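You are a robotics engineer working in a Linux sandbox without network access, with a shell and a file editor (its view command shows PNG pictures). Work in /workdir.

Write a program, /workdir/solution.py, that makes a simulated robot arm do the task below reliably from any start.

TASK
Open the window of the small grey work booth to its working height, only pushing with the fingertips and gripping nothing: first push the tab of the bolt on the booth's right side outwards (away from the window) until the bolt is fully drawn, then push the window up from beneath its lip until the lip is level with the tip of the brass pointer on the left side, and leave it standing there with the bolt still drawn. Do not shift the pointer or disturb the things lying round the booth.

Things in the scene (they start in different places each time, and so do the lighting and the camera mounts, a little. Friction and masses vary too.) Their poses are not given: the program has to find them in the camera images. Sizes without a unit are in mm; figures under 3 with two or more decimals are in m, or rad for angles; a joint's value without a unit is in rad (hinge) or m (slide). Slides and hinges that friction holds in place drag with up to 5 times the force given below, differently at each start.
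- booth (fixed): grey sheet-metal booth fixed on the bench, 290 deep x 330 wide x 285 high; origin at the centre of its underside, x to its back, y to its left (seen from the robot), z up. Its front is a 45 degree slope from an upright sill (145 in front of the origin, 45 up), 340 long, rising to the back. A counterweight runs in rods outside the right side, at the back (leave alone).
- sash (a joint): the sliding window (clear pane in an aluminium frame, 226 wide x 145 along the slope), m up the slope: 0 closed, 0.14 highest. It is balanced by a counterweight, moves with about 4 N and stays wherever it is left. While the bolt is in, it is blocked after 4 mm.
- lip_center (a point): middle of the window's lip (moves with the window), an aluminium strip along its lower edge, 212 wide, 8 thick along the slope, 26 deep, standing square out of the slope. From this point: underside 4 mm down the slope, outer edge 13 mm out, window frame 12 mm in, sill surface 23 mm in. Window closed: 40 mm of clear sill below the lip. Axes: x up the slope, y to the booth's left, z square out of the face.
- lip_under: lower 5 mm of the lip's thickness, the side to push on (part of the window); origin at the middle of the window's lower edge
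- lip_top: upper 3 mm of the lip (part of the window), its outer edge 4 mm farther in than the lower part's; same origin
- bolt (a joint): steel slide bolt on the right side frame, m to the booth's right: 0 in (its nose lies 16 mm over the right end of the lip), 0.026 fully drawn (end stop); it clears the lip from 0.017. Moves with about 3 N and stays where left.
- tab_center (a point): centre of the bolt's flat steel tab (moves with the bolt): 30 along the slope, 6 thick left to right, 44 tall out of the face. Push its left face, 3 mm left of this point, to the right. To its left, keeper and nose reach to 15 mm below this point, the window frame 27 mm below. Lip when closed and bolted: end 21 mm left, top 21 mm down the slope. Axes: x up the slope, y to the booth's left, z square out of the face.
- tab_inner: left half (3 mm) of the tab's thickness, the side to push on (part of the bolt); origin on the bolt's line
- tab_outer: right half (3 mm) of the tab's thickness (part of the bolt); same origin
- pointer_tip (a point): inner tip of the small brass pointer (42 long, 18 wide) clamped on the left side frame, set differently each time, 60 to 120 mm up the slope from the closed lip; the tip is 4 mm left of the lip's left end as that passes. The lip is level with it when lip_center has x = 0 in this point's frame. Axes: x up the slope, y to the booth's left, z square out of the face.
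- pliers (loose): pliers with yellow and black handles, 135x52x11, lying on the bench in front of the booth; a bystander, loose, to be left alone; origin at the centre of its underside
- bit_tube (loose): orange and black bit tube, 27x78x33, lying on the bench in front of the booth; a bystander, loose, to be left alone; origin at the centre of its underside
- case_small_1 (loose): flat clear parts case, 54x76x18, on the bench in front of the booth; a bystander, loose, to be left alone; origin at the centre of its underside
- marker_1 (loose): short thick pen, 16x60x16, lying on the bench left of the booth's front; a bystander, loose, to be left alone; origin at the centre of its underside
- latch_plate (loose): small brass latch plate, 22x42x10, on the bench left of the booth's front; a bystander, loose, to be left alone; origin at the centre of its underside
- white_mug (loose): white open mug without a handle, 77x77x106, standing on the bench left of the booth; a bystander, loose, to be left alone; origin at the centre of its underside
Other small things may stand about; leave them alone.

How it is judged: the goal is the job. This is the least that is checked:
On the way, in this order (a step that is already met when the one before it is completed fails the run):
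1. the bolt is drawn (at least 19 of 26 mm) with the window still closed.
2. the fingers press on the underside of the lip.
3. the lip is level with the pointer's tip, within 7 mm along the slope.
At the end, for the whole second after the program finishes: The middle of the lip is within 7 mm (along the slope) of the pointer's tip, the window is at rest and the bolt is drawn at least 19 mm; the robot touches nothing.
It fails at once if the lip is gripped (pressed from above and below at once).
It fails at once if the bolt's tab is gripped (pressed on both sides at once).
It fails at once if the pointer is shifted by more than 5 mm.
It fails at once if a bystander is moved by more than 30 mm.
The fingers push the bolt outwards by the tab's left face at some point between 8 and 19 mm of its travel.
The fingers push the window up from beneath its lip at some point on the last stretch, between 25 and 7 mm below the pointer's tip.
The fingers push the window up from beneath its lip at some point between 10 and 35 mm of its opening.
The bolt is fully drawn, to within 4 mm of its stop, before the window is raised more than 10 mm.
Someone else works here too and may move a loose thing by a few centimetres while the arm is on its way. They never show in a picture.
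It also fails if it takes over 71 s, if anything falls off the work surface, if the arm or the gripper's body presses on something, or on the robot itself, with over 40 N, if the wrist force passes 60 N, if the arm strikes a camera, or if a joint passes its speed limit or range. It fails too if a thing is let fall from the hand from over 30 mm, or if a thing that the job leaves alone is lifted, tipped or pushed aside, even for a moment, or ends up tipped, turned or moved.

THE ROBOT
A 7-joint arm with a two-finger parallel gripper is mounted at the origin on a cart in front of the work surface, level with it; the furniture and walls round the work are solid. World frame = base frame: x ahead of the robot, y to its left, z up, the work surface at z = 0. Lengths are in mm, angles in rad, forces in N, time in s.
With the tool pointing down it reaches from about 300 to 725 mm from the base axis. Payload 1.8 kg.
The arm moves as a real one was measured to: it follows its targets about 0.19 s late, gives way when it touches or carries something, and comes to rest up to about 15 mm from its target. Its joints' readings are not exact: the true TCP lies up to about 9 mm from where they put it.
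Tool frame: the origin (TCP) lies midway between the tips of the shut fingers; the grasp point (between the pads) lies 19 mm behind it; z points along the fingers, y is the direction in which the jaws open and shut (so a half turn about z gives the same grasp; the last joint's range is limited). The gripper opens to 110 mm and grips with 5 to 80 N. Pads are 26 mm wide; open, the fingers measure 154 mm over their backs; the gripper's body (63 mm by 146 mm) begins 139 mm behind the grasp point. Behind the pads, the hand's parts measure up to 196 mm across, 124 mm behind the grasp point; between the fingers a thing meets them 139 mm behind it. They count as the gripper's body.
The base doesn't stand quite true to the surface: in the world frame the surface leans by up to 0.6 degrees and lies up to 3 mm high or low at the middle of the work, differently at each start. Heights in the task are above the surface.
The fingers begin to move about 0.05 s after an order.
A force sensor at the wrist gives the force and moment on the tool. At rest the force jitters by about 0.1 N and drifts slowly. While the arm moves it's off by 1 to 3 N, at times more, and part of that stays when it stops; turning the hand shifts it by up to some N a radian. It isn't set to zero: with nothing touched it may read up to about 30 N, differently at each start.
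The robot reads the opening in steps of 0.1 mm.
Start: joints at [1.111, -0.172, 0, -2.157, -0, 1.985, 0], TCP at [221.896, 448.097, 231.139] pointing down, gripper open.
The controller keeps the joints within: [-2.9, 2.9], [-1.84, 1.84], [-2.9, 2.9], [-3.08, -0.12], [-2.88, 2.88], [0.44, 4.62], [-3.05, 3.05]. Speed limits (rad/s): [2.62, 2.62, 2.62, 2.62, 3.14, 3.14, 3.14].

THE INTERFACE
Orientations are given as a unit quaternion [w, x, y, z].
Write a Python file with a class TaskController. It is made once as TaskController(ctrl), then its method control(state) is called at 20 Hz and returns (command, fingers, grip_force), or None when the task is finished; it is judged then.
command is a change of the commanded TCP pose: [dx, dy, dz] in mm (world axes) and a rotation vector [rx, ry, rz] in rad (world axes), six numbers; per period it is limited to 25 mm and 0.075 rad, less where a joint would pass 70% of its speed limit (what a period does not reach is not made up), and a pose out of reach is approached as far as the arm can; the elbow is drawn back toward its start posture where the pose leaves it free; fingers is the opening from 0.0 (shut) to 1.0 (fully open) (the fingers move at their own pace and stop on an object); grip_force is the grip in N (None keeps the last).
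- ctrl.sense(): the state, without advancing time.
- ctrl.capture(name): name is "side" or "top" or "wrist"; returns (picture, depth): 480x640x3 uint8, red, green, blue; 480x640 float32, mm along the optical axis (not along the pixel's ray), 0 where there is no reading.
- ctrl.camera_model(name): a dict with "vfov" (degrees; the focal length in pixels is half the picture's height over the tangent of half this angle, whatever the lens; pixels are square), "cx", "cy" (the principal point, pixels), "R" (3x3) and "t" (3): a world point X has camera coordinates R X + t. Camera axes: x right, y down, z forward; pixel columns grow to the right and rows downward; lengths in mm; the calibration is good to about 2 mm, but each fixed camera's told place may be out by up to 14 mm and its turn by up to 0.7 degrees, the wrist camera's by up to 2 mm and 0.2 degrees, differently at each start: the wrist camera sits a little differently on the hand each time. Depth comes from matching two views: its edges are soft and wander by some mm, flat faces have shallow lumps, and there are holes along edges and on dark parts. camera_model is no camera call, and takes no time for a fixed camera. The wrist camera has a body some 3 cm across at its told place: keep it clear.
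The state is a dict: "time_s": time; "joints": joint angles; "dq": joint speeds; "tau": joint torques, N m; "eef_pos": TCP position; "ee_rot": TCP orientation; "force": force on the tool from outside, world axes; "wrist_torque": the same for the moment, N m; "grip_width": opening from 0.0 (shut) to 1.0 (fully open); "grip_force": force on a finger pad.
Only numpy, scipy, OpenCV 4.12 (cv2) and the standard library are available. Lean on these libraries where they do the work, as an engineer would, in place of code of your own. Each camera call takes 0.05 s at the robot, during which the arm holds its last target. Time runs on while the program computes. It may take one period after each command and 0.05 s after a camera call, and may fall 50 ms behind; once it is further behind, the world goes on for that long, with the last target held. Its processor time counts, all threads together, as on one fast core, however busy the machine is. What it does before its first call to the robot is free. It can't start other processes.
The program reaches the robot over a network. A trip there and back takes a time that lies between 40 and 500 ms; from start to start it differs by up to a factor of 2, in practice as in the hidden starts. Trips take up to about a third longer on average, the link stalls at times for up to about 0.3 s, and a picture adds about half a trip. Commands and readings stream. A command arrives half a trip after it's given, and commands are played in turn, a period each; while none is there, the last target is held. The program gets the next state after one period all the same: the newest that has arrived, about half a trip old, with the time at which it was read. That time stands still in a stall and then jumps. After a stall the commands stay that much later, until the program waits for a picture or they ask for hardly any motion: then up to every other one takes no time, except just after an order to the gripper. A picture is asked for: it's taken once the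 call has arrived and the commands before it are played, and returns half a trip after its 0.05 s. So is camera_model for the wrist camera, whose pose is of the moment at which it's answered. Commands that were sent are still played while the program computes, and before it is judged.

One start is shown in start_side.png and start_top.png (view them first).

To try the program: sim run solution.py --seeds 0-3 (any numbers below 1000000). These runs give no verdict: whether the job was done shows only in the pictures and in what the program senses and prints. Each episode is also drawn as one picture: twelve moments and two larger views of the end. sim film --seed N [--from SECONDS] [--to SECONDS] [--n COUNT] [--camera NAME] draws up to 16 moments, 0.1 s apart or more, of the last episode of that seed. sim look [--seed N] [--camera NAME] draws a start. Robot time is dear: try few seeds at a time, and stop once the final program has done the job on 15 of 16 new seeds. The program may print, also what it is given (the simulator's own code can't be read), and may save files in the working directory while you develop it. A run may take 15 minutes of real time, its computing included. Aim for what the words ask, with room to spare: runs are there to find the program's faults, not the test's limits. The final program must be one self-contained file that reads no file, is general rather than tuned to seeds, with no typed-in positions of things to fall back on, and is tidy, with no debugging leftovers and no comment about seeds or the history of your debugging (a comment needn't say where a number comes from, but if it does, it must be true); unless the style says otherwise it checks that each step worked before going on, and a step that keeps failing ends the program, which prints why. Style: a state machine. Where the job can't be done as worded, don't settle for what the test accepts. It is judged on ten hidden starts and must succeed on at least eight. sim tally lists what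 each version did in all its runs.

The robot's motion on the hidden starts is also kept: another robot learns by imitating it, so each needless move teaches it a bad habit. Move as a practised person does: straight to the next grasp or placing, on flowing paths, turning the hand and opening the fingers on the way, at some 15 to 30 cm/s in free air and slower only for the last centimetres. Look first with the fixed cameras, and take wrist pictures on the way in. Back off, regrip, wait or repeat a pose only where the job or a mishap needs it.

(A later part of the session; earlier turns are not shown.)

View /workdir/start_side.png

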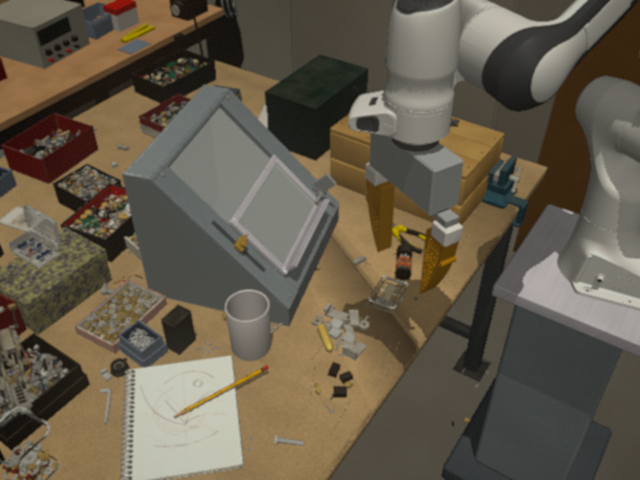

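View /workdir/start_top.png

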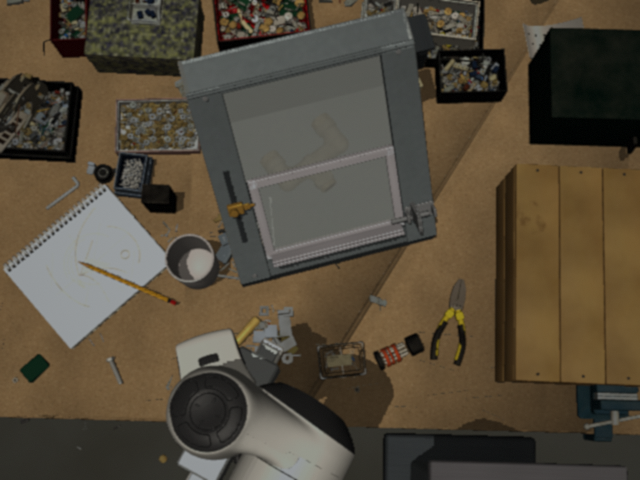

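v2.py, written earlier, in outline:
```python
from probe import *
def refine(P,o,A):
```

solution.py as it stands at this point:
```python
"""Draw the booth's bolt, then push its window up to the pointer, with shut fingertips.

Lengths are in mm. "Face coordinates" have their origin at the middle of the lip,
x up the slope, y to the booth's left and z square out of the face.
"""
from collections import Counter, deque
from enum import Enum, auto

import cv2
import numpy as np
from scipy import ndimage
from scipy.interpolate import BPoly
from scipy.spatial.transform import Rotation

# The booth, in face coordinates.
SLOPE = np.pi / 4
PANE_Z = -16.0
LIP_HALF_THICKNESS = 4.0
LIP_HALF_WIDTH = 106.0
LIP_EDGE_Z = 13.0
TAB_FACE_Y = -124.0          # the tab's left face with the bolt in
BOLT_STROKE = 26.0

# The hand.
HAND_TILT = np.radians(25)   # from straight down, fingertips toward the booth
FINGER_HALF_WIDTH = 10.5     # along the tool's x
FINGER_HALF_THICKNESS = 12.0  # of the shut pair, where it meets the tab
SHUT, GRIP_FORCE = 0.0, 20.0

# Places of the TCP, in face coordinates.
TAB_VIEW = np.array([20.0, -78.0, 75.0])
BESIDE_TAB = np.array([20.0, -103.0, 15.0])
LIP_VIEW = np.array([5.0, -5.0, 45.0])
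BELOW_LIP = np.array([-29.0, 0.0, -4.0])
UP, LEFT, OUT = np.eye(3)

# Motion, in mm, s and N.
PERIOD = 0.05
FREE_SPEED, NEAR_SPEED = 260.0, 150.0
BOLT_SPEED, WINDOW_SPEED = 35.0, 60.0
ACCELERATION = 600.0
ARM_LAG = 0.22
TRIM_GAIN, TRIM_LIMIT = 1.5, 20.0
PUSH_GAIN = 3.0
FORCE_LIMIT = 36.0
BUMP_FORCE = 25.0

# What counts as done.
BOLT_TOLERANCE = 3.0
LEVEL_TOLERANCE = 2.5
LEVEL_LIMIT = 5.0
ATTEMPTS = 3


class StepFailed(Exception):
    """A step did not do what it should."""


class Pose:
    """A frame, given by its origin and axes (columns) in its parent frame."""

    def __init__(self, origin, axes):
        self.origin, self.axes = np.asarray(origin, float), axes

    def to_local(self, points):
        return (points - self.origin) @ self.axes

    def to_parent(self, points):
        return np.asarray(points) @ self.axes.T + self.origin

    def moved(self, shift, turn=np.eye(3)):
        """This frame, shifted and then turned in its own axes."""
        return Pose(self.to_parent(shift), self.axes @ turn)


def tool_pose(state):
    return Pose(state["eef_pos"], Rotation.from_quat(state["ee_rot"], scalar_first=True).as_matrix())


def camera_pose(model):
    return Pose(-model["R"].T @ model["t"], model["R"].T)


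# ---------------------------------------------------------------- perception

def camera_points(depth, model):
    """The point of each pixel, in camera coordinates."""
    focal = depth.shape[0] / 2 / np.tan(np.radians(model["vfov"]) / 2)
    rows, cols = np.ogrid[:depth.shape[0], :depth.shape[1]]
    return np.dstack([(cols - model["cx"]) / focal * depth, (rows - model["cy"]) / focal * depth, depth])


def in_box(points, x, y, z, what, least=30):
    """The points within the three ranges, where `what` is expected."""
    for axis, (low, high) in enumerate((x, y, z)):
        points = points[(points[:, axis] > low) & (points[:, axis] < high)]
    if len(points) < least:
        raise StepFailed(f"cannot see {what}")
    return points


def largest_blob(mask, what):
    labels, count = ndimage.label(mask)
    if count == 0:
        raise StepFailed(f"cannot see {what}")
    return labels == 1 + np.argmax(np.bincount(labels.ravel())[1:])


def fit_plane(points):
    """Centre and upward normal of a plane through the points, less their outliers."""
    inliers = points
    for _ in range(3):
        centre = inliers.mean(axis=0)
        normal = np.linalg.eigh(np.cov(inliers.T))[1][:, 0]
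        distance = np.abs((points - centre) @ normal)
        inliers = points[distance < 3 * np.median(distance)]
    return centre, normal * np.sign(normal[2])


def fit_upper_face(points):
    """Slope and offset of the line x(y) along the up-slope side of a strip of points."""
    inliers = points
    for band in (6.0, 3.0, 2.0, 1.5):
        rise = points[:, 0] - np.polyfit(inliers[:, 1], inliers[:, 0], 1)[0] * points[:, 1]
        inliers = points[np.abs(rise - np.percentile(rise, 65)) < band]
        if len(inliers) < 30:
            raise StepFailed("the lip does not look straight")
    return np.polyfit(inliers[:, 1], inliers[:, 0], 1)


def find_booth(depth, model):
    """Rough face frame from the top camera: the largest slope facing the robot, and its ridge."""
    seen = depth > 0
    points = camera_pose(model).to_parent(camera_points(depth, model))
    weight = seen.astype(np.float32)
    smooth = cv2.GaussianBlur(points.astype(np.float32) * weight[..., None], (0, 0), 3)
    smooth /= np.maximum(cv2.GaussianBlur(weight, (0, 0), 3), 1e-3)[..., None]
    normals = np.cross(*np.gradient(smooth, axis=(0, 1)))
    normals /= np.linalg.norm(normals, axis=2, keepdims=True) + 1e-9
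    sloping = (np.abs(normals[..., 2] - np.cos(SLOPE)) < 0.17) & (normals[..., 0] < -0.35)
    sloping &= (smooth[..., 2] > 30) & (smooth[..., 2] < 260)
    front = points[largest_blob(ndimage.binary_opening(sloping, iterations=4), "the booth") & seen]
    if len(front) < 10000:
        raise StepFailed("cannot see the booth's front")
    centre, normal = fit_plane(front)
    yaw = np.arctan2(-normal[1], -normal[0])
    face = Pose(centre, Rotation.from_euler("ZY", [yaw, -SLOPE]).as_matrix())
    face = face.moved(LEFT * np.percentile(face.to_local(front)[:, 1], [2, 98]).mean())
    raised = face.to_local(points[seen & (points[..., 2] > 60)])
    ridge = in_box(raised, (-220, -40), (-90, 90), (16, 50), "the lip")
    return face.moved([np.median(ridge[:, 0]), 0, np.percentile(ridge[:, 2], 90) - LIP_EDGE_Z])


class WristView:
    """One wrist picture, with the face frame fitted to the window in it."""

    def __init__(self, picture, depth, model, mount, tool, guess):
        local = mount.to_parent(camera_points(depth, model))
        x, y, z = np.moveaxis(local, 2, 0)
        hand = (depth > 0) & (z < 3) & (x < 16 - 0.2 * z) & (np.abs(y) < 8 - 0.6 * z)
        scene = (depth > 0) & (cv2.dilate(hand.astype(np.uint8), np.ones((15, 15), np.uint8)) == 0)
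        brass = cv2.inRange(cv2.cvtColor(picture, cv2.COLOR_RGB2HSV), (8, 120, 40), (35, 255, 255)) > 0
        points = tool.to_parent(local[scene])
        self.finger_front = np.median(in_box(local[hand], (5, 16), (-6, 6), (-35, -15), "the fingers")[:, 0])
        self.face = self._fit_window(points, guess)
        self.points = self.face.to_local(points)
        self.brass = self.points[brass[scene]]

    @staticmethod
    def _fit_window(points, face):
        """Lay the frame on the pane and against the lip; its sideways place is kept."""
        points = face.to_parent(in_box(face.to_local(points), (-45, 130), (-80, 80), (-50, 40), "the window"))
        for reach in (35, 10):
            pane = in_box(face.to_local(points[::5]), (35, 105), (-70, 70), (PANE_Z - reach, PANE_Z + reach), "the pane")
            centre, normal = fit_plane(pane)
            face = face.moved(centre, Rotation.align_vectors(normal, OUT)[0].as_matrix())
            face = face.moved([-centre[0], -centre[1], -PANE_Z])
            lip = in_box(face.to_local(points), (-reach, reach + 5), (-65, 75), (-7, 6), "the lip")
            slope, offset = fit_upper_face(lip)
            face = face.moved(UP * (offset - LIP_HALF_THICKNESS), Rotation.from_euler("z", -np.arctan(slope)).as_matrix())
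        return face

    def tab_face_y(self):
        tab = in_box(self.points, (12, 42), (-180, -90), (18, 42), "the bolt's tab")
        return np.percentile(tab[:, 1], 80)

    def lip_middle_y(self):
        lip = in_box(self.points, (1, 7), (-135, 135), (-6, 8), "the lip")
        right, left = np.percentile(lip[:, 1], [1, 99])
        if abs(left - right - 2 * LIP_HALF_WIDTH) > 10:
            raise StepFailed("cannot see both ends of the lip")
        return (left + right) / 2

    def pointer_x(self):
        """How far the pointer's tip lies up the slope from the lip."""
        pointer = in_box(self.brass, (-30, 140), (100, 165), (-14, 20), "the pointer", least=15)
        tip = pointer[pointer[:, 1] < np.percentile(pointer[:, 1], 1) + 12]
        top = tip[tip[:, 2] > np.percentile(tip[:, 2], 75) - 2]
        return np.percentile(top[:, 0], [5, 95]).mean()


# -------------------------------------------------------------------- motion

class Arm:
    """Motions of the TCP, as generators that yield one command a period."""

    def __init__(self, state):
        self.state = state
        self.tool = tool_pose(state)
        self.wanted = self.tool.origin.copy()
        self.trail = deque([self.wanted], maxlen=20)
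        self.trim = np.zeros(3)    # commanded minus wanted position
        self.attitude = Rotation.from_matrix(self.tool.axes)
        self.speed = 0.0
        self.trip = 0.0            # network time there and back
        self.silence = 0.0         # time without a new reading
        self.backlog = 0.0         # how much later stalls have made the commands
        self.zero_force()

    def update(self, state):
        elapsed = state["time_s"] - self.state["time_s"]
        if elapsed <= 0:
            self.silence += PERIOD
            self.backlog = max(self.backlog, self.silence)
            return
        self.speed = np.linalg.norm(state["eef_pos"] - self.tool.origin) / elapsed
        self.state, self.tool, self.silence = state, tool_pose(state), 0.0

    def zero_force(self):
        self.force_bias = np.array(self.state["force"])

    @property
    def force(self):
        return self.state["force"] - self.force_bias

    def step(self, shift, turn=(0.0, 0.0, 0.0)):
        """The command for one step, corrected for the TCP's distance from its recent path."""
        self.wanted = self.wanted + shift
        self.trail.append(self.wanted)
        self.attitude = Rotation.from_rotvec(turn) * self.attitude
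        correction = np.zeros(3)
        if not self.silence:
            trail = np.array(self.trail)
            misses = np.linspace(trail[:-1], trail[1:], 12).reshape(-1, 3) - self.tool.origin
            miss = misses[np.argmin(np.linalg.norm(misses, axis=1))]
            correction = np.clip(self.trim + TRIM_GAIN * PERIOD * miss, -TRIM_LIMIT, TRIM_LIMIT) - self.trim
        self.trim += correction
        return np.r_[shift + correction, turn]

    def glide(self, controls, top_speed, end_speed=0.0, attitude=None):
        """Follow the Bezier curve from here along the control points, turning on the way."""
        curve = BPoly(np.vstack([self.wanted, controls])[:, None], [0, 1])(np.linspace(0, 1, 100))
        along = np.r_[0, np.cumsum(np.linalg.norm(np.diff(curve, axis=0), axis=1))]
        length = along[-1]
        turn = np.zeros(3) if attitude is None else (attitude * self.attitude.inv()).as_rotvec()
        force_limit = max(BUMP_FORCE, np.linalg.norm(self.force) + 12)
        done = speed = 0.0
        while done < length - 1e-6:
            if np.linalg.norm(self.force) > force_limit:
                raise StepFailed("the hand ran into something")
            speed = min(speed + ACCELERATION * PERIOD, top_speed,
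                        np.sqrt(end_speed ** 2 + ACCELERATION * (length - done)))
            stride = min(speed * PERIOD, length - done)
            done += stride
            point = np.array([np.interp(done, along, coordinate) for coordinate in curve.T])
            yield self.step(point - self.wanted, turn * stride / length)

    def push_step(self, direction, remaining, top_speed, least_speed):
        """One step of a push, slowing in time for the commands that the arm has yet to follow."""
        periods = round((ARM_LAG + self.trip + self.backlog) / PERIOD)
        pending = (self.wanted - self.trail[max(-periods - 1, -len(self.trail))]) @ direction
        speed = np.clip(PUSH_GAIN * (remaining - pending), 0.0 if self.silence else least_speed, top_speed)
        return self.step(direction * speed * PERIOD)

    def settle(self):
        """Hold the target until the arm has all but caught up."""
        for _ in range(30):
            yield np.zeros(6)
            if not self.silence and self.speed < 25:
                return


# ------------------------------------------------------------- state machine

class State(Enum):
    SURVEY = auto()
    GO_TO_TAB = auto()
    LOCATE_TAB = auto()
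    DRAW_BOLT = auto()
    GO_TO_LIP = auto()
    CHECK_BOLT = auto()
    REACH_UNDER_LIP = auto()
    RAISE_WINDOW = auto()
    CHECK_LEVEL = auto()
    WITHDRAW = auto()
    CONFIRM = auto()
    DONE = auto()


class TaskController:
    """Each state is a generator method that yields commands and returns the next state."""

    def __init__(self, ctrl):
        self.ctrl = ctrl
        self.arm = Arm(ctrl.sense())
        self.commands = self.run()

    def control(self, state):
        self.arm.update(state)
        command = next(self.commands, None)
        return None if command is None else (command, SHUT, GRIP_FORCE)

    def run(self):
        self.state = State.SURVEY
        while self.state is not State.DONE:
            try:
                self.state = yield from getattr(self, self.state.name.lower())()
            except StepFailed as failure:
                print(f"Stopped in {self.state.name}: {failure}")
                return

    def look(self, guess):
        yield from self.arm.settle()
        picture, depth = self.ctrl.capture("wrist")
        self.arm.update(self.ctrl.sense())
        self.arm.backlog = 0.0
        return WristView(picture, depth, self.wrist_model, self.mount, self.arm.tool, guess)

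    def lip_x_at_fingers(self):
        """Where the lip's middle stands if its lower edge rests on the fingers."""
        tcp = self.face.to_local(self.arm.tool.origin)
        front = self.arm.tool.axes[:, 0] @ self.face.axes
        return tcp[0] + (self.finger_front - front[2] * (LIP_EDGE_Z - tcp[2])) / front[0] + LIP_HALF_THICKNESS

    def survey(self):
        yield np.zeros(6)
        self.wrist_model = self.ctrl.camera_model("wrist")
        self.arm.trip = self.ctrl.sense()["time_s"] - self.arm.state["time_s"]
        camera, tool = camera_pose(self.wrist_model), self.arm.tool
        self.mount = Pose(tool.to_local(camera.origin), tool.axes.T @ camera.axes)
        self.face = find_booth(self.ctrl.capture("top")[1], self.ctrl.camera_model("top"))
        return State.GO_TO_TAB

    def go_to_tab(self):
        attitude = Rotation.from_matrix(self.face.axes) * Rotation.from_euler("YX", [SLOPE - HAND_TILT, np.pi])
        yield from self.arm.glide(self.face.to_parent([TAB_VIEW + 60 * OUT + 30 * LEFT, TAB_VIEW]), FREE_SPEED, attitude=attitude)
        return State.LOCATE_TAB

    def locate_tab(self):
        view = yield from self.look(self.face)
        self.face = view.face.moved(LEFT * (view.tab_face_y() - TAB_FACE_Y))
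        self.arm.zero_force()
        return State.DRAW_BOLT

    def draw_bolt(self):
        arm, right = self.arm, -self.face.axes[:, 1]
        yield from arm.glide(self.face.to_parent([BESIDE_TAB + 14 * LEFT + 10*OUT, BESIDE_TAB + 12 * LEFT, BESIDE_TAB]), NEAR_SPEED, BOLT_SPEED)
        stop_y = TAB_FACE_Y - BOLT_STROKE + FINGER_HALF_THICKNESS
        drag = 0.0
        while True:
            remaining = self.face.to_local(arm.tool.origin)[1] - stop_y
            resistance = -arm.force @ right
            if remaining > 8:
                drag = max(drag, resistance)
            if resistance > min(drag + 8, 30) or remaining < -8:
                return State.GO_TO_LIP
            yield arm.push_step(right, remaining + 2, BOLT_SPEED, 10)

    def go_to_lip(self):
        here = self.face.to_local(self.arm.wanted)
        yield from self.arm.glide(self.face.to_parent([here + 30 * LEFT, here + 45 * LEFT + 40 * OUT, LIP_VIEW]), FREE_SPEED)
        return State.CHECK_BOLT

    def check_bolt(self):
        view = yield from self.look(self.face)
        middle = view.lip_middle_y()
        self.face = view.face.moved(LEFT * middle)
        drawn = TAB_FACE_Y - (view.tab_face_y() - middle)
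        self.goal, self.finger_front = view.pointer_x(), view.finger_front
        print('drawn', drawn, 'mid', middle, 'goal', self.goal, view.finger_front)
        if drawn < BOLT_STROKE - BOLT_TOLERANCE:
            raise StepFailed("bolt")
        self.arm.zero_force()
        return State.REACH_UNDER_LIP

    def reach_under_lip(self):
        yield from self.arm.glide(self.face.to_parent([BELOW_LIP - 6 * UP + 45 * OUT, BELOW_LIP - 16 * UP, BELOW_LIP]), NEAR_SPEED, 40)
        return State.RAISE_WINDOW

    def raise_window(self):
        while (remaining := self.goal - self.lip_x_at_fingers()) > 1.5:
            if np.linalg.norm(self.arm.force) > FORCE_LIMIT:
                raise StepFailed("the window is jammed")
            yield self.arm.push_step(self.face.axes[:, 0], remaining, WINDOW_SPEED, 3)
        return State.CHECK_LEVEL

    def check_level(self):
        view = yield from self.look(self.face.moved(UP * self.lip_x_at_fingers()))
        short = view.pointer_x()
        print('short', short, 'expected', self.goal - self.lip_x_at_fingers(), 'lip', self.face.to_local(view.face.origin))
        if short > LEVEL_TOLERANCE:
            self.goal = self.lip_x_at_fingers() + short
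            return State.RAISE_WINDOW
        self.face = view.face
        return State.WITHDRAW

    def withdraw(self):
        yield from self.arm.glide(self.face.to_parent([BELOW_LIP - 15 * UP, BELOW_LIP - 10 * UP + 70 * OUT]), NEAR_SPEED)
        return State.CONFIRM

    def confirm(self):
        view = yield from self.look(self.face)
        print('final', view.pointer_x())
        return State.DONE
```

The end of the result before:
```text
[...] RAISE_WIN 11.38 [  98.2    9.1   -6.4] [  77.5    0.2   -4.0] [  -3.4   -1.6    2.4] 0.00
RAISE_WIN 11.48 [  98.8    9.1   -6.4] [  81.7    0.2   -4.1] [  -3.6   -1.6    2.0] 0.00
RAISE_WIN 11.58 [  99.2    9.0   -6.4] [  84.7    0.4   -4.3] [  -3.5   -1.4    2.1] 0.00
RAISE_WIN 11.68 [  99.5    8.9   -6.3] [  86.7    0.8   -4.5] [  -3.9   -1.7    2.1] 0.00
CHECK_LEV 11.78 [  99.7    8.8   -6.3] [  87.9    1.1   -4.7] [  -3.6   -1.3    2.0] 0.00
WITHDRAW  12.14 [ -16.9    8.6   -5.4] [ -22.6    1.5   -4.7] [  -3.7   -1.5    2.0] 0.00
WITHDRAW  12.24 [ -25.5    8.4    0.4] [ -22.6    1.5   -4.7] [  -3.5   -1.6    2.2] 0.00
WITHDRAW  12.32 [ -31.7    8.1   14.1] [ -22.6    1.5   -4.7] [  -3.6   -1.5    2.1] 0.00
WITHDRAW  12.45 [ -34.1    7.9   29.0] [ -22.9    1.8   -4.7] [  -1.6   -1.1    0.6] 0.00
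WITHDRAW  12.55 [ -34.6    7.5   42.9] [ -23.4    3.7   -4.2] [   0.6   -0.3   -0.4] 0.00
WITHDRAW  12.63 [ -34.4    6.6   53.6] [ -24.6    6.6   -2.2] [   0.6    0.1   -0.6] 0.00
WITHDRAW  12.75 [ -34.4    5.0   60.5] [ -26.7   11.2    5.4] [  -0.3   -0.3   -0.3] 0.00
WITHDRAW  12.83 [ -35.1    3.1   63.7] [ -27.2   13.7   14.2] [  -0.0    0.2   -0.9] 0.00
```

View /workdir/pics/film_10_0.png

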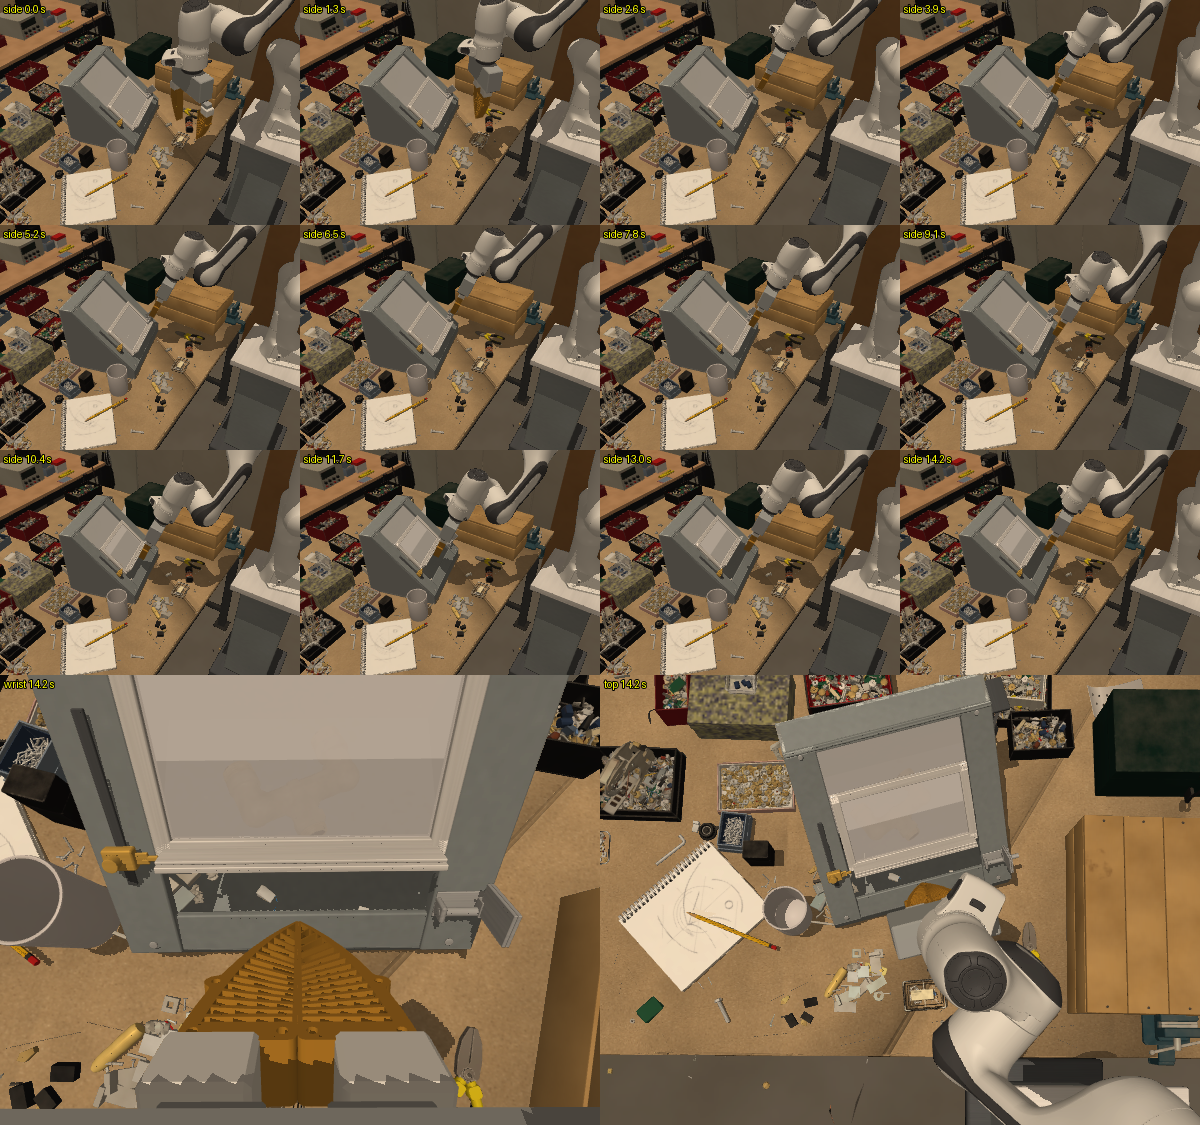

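```bash
cd /workdir; cat > v3.py <<'E'
import pickle,sys,numpy as np,cv2,time
from solution import *
from v2 import sc
rows=[]
for fn in sys.argv[1:]:
    log,pics,wm,mount,tm=pickle.load(open(f'data/{fn}.pkl','rb'))
    row=[];r2=[]
    for n,(im,de),st,f in pics[2:5]:
        tool=tool_pose(st);g=Pose(*f)
        if len(row)==2: g=g.moved(UP*(g.to_local(tool.origin)[0]+22))
        t=time.time();v=WristView(im,de,wm,Pose(*mount),tool,g);print(time.time()-t,v.pointer_x())
        B=v.brass;px=v.pointer_x();B=B[(B[:,1]>100)&(B[:,2]>-20)];k=B[:,1]<np.percentile(B[:,1],1)+12
        row+= [sc(B[:,1],B[:,0]-px,(105,145),(-15,15),k=8),sc(B[k,0]-px,B[k,2],(-15,15),(-20,10),k=8)]
        r2.append(cv2.resize(im[...,::-1],(560,420)))
    rows+=[np.hstack(row),np.hstack(r2)]
cv2.imwrite('a.png',np.vstack(rows))
E
python3 v3.py r359837 r359936
python3 - <<'E'
import pickle,numpy as np
for fn in ('r359837','r359936'):
  log=pickle.load(open(f'/workdir/data/{fn}.pkl','rb'))[0]
  for name,sl in (('GO_TO_TAB',slice(0,None)),('DRAW_BOLT',slice(0,24)),('REACH_UNDER_LIP RAISE_WINDOW',slice(0,22)),('REACH_UNDER_LIP RAISE_WINDOW CHECK_LEVEL',slice(-20,None))):
    L=[l for l in log if l[0] in name.split()]
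    c=np.array([l[2] for l in L]);m=np.array([l[1]['eef_pos'] for l in L]);res=[]
    for d in range(1,9):
      for tau in np.arange(.08,.4,.02):
        x=c[0].copy();X=[]
        for i in range(len(c)):
            x=x+(c[max(i-d,0)]-x)*.05/tau;X.append(x)
        e=(m-X)[sl];res.append((np.sqrt(e.var(0).sum()).round(2),d,round(tau,2)))
    print(name,np.array(sorted(res)[:3]).tolist())
E
```

View /workdir/a.png

```text
0.04045987129211426 63.56451574515969
0.029237747192382812 -2.592409234036506
0.02779388427734375 -3.574728699351311
0.026759624481201172 111.46387877661678
0.031925201416015625 0.5564158792023575
0.02419734001159668 0.0076201286615136254
GO_TO_TAB [[5.49, 8.0, 0.08], [5.67, 7.0, 0.12], [5.92, 7.0, 0.1]]
DRAW_BOLT [[1.86, 8.0, 0.12], [1.96, 8.0, 0.1], [2.01, 7.0, 0.16]]
REACH_UNDER_LIP RAISE_WINDOW [[6.09, 8.0, 0.14], [6.09, 8.0, 0.16], [6.26, 8.0, 0.18]]
REACH_UNDER_LIP RAISE_WINDOW CHECK_LEVEL [[1.28, 8.0, 0.14], [1.28, 8.0, 0.16], [1.32, 8.0, 0.18]]
GO_TO_TAB [[5.22, 7.0, 0.08], [5.61, 6.0, 0.12], [5.77, 7.0, 0.1]]
DRAW_BOLT [[1.99, 7.0, 0.14], [2.03, 7.0, 0.12], [2.2, 8.0, 0.08]]
REACH_UNDER_LIP RAISE_WINDOW [[4.8, 7.0, 0.16], [4.9, 7.0, 0.18], [4.91, 7.0, 0.14]]
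REACH_UNDER_LIP RAISE_WINDOW CHECK_LEVEL [[0.73, 7.0, 0.16], [0.73, 8.0, 0.1], [0.76, 7.0, 0.14]]
```

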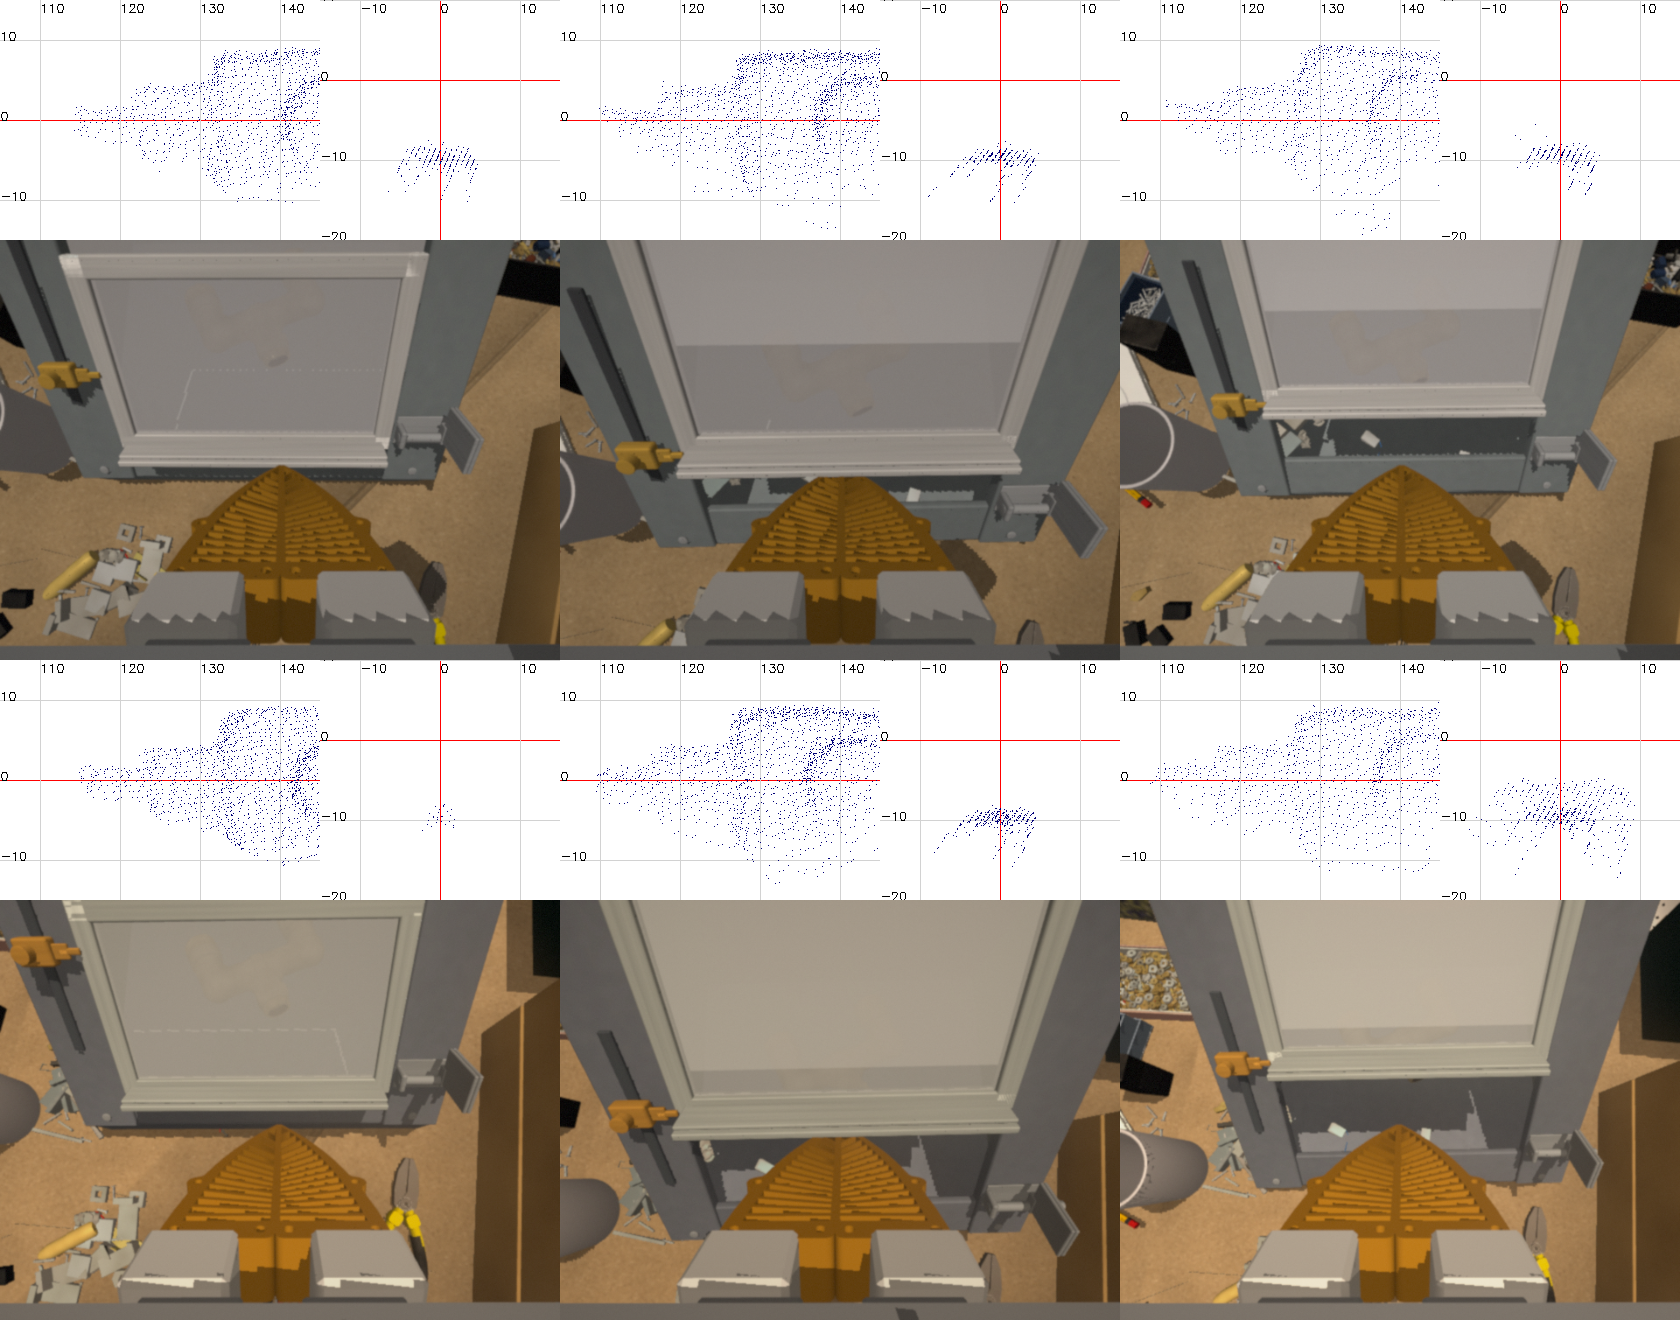

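```bash
cd /workdir; python3 - <<'E'
s=open('solution.py').read()
head=s[:s.index('# The hand.')]
mid=s[s.index('class StepFailed'):s.index('class WristView')]
consts='''# The hand.
HAND_TILT = np.radians(25)   # from straight down, fingertips toward the booth
FINGER_REACH = 14.5          # sideways from the TCP to where a finger's back meets the tab
SHUT, GRIP_FORCE = 0.0, 20.0

# Places of the TCP, in face coordinates.
UP, LEFT, OUT = np.eye(3)
TAB_VIEW = np.array([20.0, -78.0, 75.0])
BESIDE_TAB = np.array([22.0, -99.0, 15.0])
LIP_VIEW = np.array([5.0, -5.0, 45.0])
BELOW_LIP = np.array([-35.0, 0.0, -5.0])

# Motion, in mm, s and N.
PERIOD = 0.05
FREE_SPEED, NEAR_SPEED = 260.0, 160.0
BOLT_SPEED, WINDOW_SPEED = 45.0, 60.0
ACCELERATION, BRAKING = 600.0, 350.0
ARM_LAG = 0.32               # from a command to the motion, without the network's trip
STEER_GAIN, PUSH_GAIN = 1.5, 3.0
FORCE_LIMIT = 36.0
BUMP_FORCE = 20.0

# What counts as done.
BOLT_TOLERANCE = 3.0
LEVEL_TOLERANCE = 2.5        # push again if the lip is lower than this
LEVEL_LIMIT = 5.0            # the most that is accepted at the end, either way
ATTEMPTS = 3


'''
rest='''class WristView:
    """One wrist picture, with the face frame fitted to the window in it."""

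    def __init__(self, picture, depth, model, mount, tool, guess):
        local = mount.to_parent(camera_points(depth, model))
        x, y, z = np.moveaxis(local, 2, 0)
        hand = (depth > 0) & (z < 3) & (x < 16 - 0.2 * z) & (np.abs(y) < 8 - 0.6 * z)
        self.scene = (depth > 0) & (cv2.dilate(hand.astype(np.uint8), np.ones((15, 15), np.uint8)) == 0)
        self.picture, self.hand_points = picture, local[hand]
        points = tool.to_parent(local[self.scene])
        self.face = self._fit_window(points, guess)
        self.points = self.face.to_local(points)

    @staticmethod
    def _fit_window(points, face):
        """Lay the frame on the pane and against the lip; its sideways place is kept."""
        points = face.to_parent(in_box(face.to_local(points), (-45, 130), (-80, 80), (-55, 40), "the window"))
        for reach in (35, 10):
            pane = in_box(face.to_local(points[::5]), (40, 100), (-65, 65),
                          (PANE_Z - reach, PANE_Z + reach), "the pane")
            centre, normal = fit_plane(pane)
            face = face.moved(centre, Rotation.align_vectors(normal, OUT)[0].as_matrix())
            face = face.moved([-centre[0], -centre[1], -PANE_Z])
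            lip = in_box(face.to_local(points), (-reach, reach + 5), (-60, 75), (-7, 6), "the lip")
            slope, offset = fit_upper_face(lip)
            face = face.moved(UP * (offset - LIP_HALF_THICKNESS),
                              Rotation.from_euler("z", -np.arctan(slope)).as_matrix())
        return face

    def finger_front(self):
        """Distance along the tool's x from the TCP to the fingers' side that meets the lip."""
        return np.median(in_box(self.hand_points, (5, 16), (-6, 6), (-35, -15), "the fingers")[:, 0])

    def tab_face_y(self, opening=0.0):
        """Sideways place of the tab's left face, with the window raised by `opening`."""
        tab = in_box(self.points, (12 - opening, 42 - opening), (-180, -90), (18, 42), "the bolt's tab")
        return np.percentile(tab[:, 1], 80)

    def lip_middle_y(self):
        lip = in_box(self.points, (1, 7), (-122, 122), (0, 8), "the lip")
        right, left = np.percentile(lip[:, 1], [1, 99])
        if abs(left - right - 2 * LIP_HALF_WIDTH) > 10:
            raise StepFailed("cannot see both ends of the lip")
        return (left + right) / 2

    def bolt_travel(self, opening=0.0):
        return TAB_FACE_Y + self.lip_middle_y() - self.tab_face_y(opening)

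    def pointer_x(self):
        """How far the pointer's tip lies up the slope from the lip."""
        brass = cv2.inRange(cv2.cvtColor(self.picture, cv2.COLOR_RGB2HSV), (8, 110, 30), (35, 255, 255)) > 0
        x, y, z = self.points.T
        on_left_frame = np.zeros_like(brass)
        on_left_frame[self.scene] = (x > -25) & (x < 140) & (y > 100) & (y < 165) & (z > -14) & (z < 20)
        pointer = self.points[largest_blob(brass & on_left_frame, "the pointer", 100)[self.scene]]
        tip = pointer[pointer[:, 1] < np.percentile(pointer[:, 1], 1) + 12]
        top = tip[tip[:, 2] > np.percentile(tip[:, 2], 75) - 2]
        return np.percentile(top[:, 0], [5, 95]).mean()


# -------------------------------------------------------------------- motion

class Arm:
    """The arm's newest reading and the commands that move its TCP, one a period."""

    def __init__(self, state):
        self.state = state
        self.tool = tool_pose(state)
        self.target = self.tool.origin.copy()
        self.past_targets = deque([self.target] * 30, maxlen=30)
        self.attitude = Rotation.from_matrix(self.tool.axes)
        self.trim = np.zeros(3)    # added to each goal, as the arm rests off its target
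        self.force_bias = np.array(state["force"])
        self.speed = 0.0
        self.trip = 0.0            # network time there and back
        self.silence = 0.0         # time without a new reading
        self.backlog = 0.0         # how much later stalls have made the commands

    def update(self, state):
        elapsed = state["time_s"] - self.state["time_s"]
        if elapsed <= 0:
            self.silence += PERIOD
            self.backlog = max(self.backlog, self.silence)
            return
        self.speed = np.linalg.norm(state["eef_pos"] - self.tool.origin) / elapsed
        self.state, self.tool, self.silence = state, tool_pose(state), 0.0

    def tare(self):
        """Take the offsets of force and position, at rest and touching nothing.

        Part of the position's offset is friction, which changes with the next move,
        so only half of it is made up for.
        """
        self.force_bias = np.array(self.state["force"])
        self.trim = (self.target - self.tool.origin) / 2

    @property
    def force(self):
        return self.state["force"] - self.force_bias

    @property
    def pending(self):
        """The motion that is commanded but does not show in the readings yet."""
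        periods = round((ARM_LAG + self.trip + self.backlog) / PERIOD)
        return self.target - self.past_targets[-min(periods + 1, len(self.past_targets))]

    def step(self, shift=(0.0, 0.0, 0.0), turn=(0.0, 0.0, 0.0)):
        self.target = self.target + shift
        self.past_targets.append(self.target)
        self.attitude = Rotation.from_rotvec(turn) * self.attitude
        return np.r_[shift, turn]

    def push_step(self, line_point, direction, speed):
        """One step of a push along a line, steering the TCP back to that line."""
        miss = line_point - self.tool.origin - self.pending
        miss -= direction * (miss @ direction)
        return self.step((direction * speed + STEER_GAIN * miss) * PERIOD)

    def glide(self, controls, top_speed, end_speed=0.0, attitude=None):
        """Follow the Bezier curve from the target along the control points, turning on the way."""
        controls = np.vstack([self.target, controls + self.trim])
        curve = BPoly(controls[:, None], [0, 1])(np.linspace(0, 1, 100))
        along = np.r_[0, np.cumsum(np.linalg.norm(np.diff(curve, axis=0), axis=1))]
        length = along[-1]
        turn = np.zeros(3) if attitude is None else (attitude * self.attitude.inv()).as_rotvec()
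        force_limit = np.linalg.norm(self.force) + BUMP_FORCE
        done = speed = 0.0
        while length - done > max(end_speed * PERIOD, 0.01):
            if np.linalg.norm(self.force) > force_limit:
                raise StepFailed("the hand ran into something")
            speed = min(speed + ACCELERATION * PERIOD, top_speed,
                        np.sqrt(end_speed ** 2 + 2 * BRAKING * (length - done)))
            stride = min(speed * PERIOD, length - done)
            done += stride
            point = np.array([np.interp(done, along, coordinate) for coordinate in curve.T])
            yield self.step(point - self.target, turn * stride / length)

    def settle(self):
        """Hold the target until the arm has all but caught up."""
        for waited in np.arange(1, 30) * PERIOD:
            yield self.step()
            if waited > self.backlog and not self.silence and self.speed < 25:
                return


# ------------------------------------------------------------- state machine

class State(Enum):
    SURVEY = auto()
    GO_TO_TAB = auto()
    LOCATE_TAB = auto()
    DRAW_BOLT = auto()
    GO_TO_LIP = auto()
    CHECK_BOLT = auto()
    REACH_UNDER_LIP = auto()
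    RAISE_WINDOW = auto()
    CHECK_LEVEL = auto()
    WITHDRAW = auto()
    CONFIRM = auto()
    GIVE_UP = auto()
    FINISHED = auto()


# These states only look, so they can simply be run again when they fail.
LOOKING = {State.SURVEY, State.LOCATE_TAB, State.CHECK_BOLT, State.CHECK_LEVEL, State.CONFIRM}


class TaskController:
    """Each state is the generator method of its name: it yields commands and returns the next state."""

    def __init__(self, ctrl):
        self.ctrl = ctrl
        self.arm = Arm(ctrl.sense())
        self.wrist_model = None
        self.mount = None            # the wrist camera in the tool frame
        self.finger_front = None
        self.face = None             # face coordinates, where the lip was last seen
        self.working_height = None   # from the closed lip to the pointer
        self.goal = None             # x in face coordinates to which the lip is pushed
        self.state = State.SURVEY
        self.failures = Counter()
        self.commands = self.run()

    def control(self, state):
        self.arm.update(state)
        command = next(self.commands, None)
        return None if command is None else (command, SHUT, GRIP_FORCE)

    def run(self):
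        while self.state is not State.FINISHED:
            try:
                self.state = yield from getattr(self, self.state.name.lower())()
            except StepFailed as failure:
                self.state = self.retry(self.state, failure) if self.state in LOOKING else self.stop(failure)

    def retry(self, state, reason):
        self.failures[state] += 1
        if self.failures[state] >= ATTEMPTS:
            return self.stop(reason)
        print(f"Repeating {state.name}: {reason}.")
        return state

    def stop(self, reason):
        print(f"Stopping in {self.state.name}: {reason}.")
        return State.FINISHED if self.state in (State.SURVEY, State.CONFIRM, State.GIVE_UP) else State.GIVE_UP

    def look(self, guess):
        yield from self.arm.settle()
        picture, depth = self.ctrl.capture("wrist")
        self.arm.update(self.ctrl.sense())
        self.arm.backlog = 0.0
        return WristView(picture, depth, self.wrist_model, self.mount, self.arm.tool, guess)

    def glide(self, controls, *args, **kwargs):
        """Arm.glide, with the control points in face coordinates."""
        return self.arm.glide(self.face.to_parent(controls), *args, **kwargs)

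    @property
    def tcp(self):
        return self.face.to_local(self.arm.tool.origin)

    def lip_x_at_fingers(self):
        """Where the lip's middle stands while the outer edge of its underside rests on the fingers."""
        x, _, z = self.tcp
        front = self.arm.tool.axes[:, 0] @ self.face.axes
        return x + (self.finger_front - front[2] * (LIP_EDGE_Z - z)) / front[0] + LIP_HALF_THICKNESS

    def survey(self):
        yield from self.arm.settle()
        self.wrist_model = self.ctrl.camera_model("wrist")
        self.arm.trip = np.clip(self.ctrl.sense()["time_s"] - self.arm.state["time_s"], 0.04, 0.5)
        camera, tool = camera_pose(self.wrist_model), self.arm.tool
        self.mount = Pose(tool.to_local(camera.origin), tool.axes.T @ camera.axes)
        self.face = find_booth(self.ctrl.capture("top")[1], self.ctrl.camera_model("top"))
        return State.GO_TO_TAB

    def go_to_tab(self):
        attitude = Rotation.from_matrix(self.face.axes) * Rotation.from_euler("YX", [SLOPE - HAND_TILT, np.pi])
        yield from self.glide([TAB_VIEW + 60 * OUT + 30 * LEFT, TAB_VIEW], FREE_SPEED, attitude=attitude)
        return State.LOCATE_TAB

    def locate_tab(self):
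        view = yield from self.look(self.face)
        if self.arm.state["grip_width"] > 0.03:
            raise StepFailed("the fingers are not shut")
        self.face = view.face.moved(LEFT * (view.tab_face_y() - TAB_FACE_Y))
        self.arm.tare()
        return State.DRAW_BOLT

    def draw_bolt(self):
        """Swing in beside the tab and push it to the right until the end stop halts the hand."""
        arm = self.arm
        yield from self.glide([BESIDE_TAB + 16 * LEFT + 12 * OUT, BESIDE_TAB + 14 * LEFT, BESIDE_TAB],
                              NEAR_SPEED, BOLT_SPEED)
        while (remaining := self.tcp[1] - (TAB_FACE_Y - BOLT_STROKE + FINGER_REACH)) > -8:
            if (remaining < 6 and arm.speed < 12) or np.linalg.norm(arm.force) > FORCE_LIMIT:
                break
            yield arm.push_step(self.face.to_parent(BESIDE_TAB), -self.face.axes[:, 1], BOLT_SPEED)
        return State.GO_TO_LIP

    def go_to_lip(self):
        yield from self.glide([self.tcp + 10 * LEFT, self.tcp + 25 * LEFT + 40 * OUT, LIP_VIEW], FREE_SPEED)
        return State.CHECK_BOLT

    def check_bolt(self):
        view = yield from self.look(self.face)
        travel = view.bolt_travel()
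        self.goal = self.working_height = view.pointer_x()
        self.finger_front = view.finger_front()
        self.face = view.face.moved(LEFT * view.lip_middle_y())
        self.arm.tare()
        if travel < BOLT_STROKE - BOLT_TOLERANCE:
            return self.retry(State.DRAW_BOLT, f"the bolt is drawn only {travel:.0f} mm")
        return State.REACH_UNDER_LIP

    def reach_under_lip(self):
        yield from self.glide([BELOW_LIP - 6 * UP + 40 * OUT, BELOW_LIP - 16 * UP - 2 * OUT, BELOW_LIP],
                              NEAR_SPEED, WINDOW_SPEED)
        return State.RAISE_WINDOW

    def raise_window(self):
        """Push the lip up, slowing early by the motion that is still under way."""
        arm, up = self.arm, self.face.axes[:, 0]
        while (remaining := self.goal - self.lip_x_at_fingers()) > 2:
            if np.linalg.norm(arm.force) > FORCE_LIMIT:
                raise StepFailed("the window is jammed")
            speed = np.clip(PUSH_GAIN * (remaining - arm.pending @ up), 0, WINDOW_SPEED)
            yield arm.push_step(self.face.to_parent(BELOW_LIP), up, speed)
        return State.CHECK_LEVEL

    def check_level(self):
        view = yield from self.look(self.face.moved(UP * self.lip_x_at_fingers()))
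        short = view.pointer_x()
        self.face = view.face
        if short > LEVEL_TOLERANCE:
            self.goal = self.lip_x_at_fingers() + short
            return self.retry(State.RAISE_WINDOW, f"the lip is {short:.1f} mm below the pointer")
        return State.WITHDRAW

    def withdraw(self):
        yield from self.glide([self.tcp - 25 * UP, self.tcp - 22 * UP + 60 * OUT], NEAR_SPEED)
        return State.CONFIRM

    def confirm(self):
        view = yield from self.look(self.face)
        short = view.pointer_x()
        travel = view.bolt_travel(self.working_height - short)
        outcome = f"the lip is {-short:+.1f} mm from the pointer and the bolt is drawn {travel:.1f} mm"
        if short > LEVEL_LIMIT:
            self.face, self.goal = view.face, short
            return self.retry(State.REACH_UNDER_LIP, outcome)
        if short < -LEVEL_LIMIT or travel < BOLT_STROKE - BOLT_TOLERANCE:
            return self.stop(outcome)
        print(f"Done: {outcome}.")
        return State.FINISHED

    def give_up(self):
        """Take the load off the fingers and lift them clear of the booth."""
        yield from self.glide([self.tcp, self.tcp, self.tcp + 60 * OUT], NEAR_SPEED)
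        return State.FINISHED
'''
mid=mid.replace('''def largest_blob(mask, what):
    labels, count = ndimage.label(mask)
    if count == 0:
        raise StepFailed(f"cannot see {what}")
    return labels == 1 + np.argmax(np.bincount(labels.ravel())[1:])''','''def largest_blob(mask, what, least):
    labels, _ = ndimage.label(mask)
    sizes = np.bincount(labels.ravel(), minlength=2)[1:]
    if sizes.max() < least:
        raise StepFailed(f"cannot see {what}")
    return labels == 1 + sizes.argmax()''').replace('''"the booth") & seen]
    if len(front) < 10000:
        raise StepFailed("cannot see the booth's front")
''','''"the booth", 10000) & seen]
''')
open('solution.py','w').write(head+consts+mid+rest)
E
cat > sm.py <<'E'
import pickle,sys,numpy as np
from solution import *
np.set_printoptions(formatter={'float':'{:5.1f}'.format})
for fn in sys.argv[1:]:
    log,pics,wm,mount,tm=pickle.load(open(f'data/{fn}.pkl','rb'))
    out=[fn]
    a=[l for l in log if l[0]=='LOCATE_TAB'][-1];b=[l for l in log if l[0]=='DRAW_BOLT'][0]
    out+=['top err',(b[5]-a[5])@b[6],'rest',(b[2]-b[1]['eef_pos'])@b[6],'stall %.2f'%max(l[7] for l in log)]
    for s,ax,sg in (('DRAW_BOLT',1,1),('RAISE_WINDOW',0,-1)):
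        L=[l for l in log if l[0]==s]
        if not L: continue
        P=np.array([(l[1]['eef_pos']-l[5])@l[6] for l in L]);F=np.array([l[4]@l[6] for l in L]);i=np.argmax(F[:,ax]*sg>2.2)
        out+=['\n   ',s[:4],'touch',P[i],'end',P[-1],'z',np.array([P[i:,2].min(),P[i:,2].max()]),'Fend',F[-1],'T %.1f'%(len(L)*.05)]
    print(*out)
E
cat solution.py wrap.txt > dev.py; sim run dev.py --seeds 2-5 | tee out.txt; python3 sm.py $(grep -o 'r[0-9]\{5,\}' out.txt)
```

```text
seed 2: stopped at 0.00 s: the program stopped with an error, or used up its computing time (0.0 s)
  peaks (forces smoothed over 0.04 s; joint_speed as a share of its limit): {'wrist_N': 0.0, 'joint_speed': 0.0}
  printed:
    Traceback (most recent call last):
      File "/workdir/dev.py", line 482, in __init__
        w=_C(c);w.o=s;super().__init__(w);s.log=[];s.cmd=s.arm.wanted.copy()
                                                         ^^^^^^^^^^^^
    AttributeError: 'Arm' object has no attribute 'wanted'
seed 3: stopped at 0.00 s: the program stopped with an error, or used up its computing time (0.0 s)
  peaks (forces smoothed over 0.04 s; joint_speed as a share of its limit): {'wrist_N': 0.0, 'joint_speed': 0.0}
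  printed:
    Traceback (most recent call last):
      File "/workdir/dev.py", line 482, in __init__
        w=_C(c);w.o=s;super().__init__(w);s.log=[];s.cmd=s.arm.wanted.copy()
                                                         ^^^^^^^^^^^^
    AttributeError: 'Arm' object has no attribute 'wanted'
seed 4: stopped at 0.00 s: the program stopped with an error, or used up its computing time (0.0 s)
  peaks (forces smoothed over 0.04 s; joint_speed as a share of its limit): {'wrist_N': 0.0, 'joint_speed': 0.0}
  printed:
    Traceback (most recent call last):
      File "/workdir/dev.py", line 482, in __init__
        w=_C(c);w.o=s;super().__init__(w);s.log=[];s.cmd=s.arm.wanted.copy()
                                                         ^^^^^^^^^^^^
    AttributeError: 'Arm' object has no attribute 'wanted'
seed 5: stopped at 0.00 s: the program stopped with an error, or used up its computing time (0.0 s)
  peaks (forces smoothed over 0.04 s; joint_speed as a share of its limit): {'wrist_N': 0.0, 'joint_speed': 0.0}
  printed:
    Traceback (most recent call last):
      File "/workdir/dev.py", line 482, in __init__
        w=_C(c);w.o=s;super().__init__(w);s.log=[];s.cmd=s.arm.wanted.copy()
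                                                         ^^^^^^^^^^^^
    AttributeError: 'Arm' object has no attribute 'wanted'
4 run
```

```bash
cd /workdir; sed -i 's/arm.wanted/arm.target/g' wrap.txt; cat > go.sh <<'E'
cat solution.py wrap.txt > dev.py; sim run dev.py --seeds $1 | tee out.txt | grep -v 'printed:'| sed 's/(forces.*limit)//'; python3 sm.py $(grep -o 'r[0-9]\{5,\}' out.txt)
E
bash go.sh 2-5
```

```text
seed 2: ran (15.12 s, 0.05 s of it while the program computed)
  peaks : {'wrist_N': 13.5, 'joint_speed': 0.41}
    Done: the lip is -0.2 mm from the pointer and the bolt is drawn 25.2 mm.
    LOG r363159 trip 0.2583
seed 3: ran (14.5 s, 0.23 s of it while the program computed)
  peaks : {'wrist_N': 9.58, 'joint_speed': 0.24}
    Done: the lip is -2.2 mm from the pointer and the bolt is drawn 25.5 mm.
    LOG r345382 trip 0.15000000000000002
seed 4: ran (14.02 s, 0.05 s of it while the program computed)
  peaks : {'wrist_N': 17.05, 'joint_speed': 0.37}
    Done: the lip is -0.8 mm from the pointer and the bolt is drawn 25.9 mm.
    LOG r356540 trip 0.1417
seed 5: ran (14.7 s, 0.07 s of it while the program computed)
  peaks : {'wrist_N': 18.46, 'joint_speed': 0.4}
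    Done: the lip is -0.0 mm from the pointer and the bolt is drawn 26.2 mm.
    LOG r353833 trip 0.29169999999999996
seed 2 drawn, picture: /workdir/pics/film_18_2.png
seed 3 drawn, picture: /workdir/pics/film_18_3.png
seed 4 drawn, picture: /workdir/pics/film_18_4.png
seed 5 drawn, picture: /workdir/pics/film_18_5.png
4 run
r363159 top err [ -8.8   1.0   6.2] rest [  1.4   0.9  -2.7] stall 0.15 
    DRAW touch [ 21.0 -109.4  18.1] end [ 22.4 -135.5  18.7] z [ 18.1  18.9] Fend [ -0.1   8.8   2.0] T 2.1 
    RAIS touch [-22.3  -2.2  -1.9] end [ 42.7  -1.5  -2.3] z [ -2.3  -1.2] Fend [ -3.4  -1.9   2.3] T 3.7
r345382 top err [  8.6  10.7   6.3] rest [  1.4   2.0  -2.9] stall 0.10 
    DRAW touch [ 19.8 -110.0  14.8] end [ 24.7 -136.2  11.8] z [ 11.7  14.8] Fend [ -0.9   6.3   1.6] T 2.1 
    RAIS touch [-22.8  -3.2  -2.8] end [ 85.3  -0.4  -3.8] z [ -4.1  -2.8] Fend [ -3.6  -1.6   2.0] T 3.7
r356540 top err [ 21.0  -2.5   5.6] rest [  3.0   1.1  -2.1] stall 0.15 
    DRAW touch [ 17.3 -109.1  16.7] end [ 17.6 -135.0  16.0] z [ 16.0  16.7] Fend [ -1.3  10.2   6.1] T 2.4 
    RAIS touch [-23.5  -3.1  -2.8] end [ 41.1  -1.1  -3.6] z [ -3.6  -2.7] Fend [ -3.6  -1.6   2.2] T 2.7
r353833 top err [ 12.3   8.0   5.4] rest [  0.7   0.4  -3.6] stall 0.10 
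    DRAW touch [ 18.9 -108.9  18.2] end [ 21.4 -135.4  20.1] z [ 18.2  20.6] Fend [ -0.6  15.0   5.5] T 2.4 
    RAIS touch [-25.9  -3.1  -2.1] end [ 42.8  -2.1  -1.4] z [ -2.1   0.8] Fend [ -3.4  -1.0   2.9] T 3.6
```

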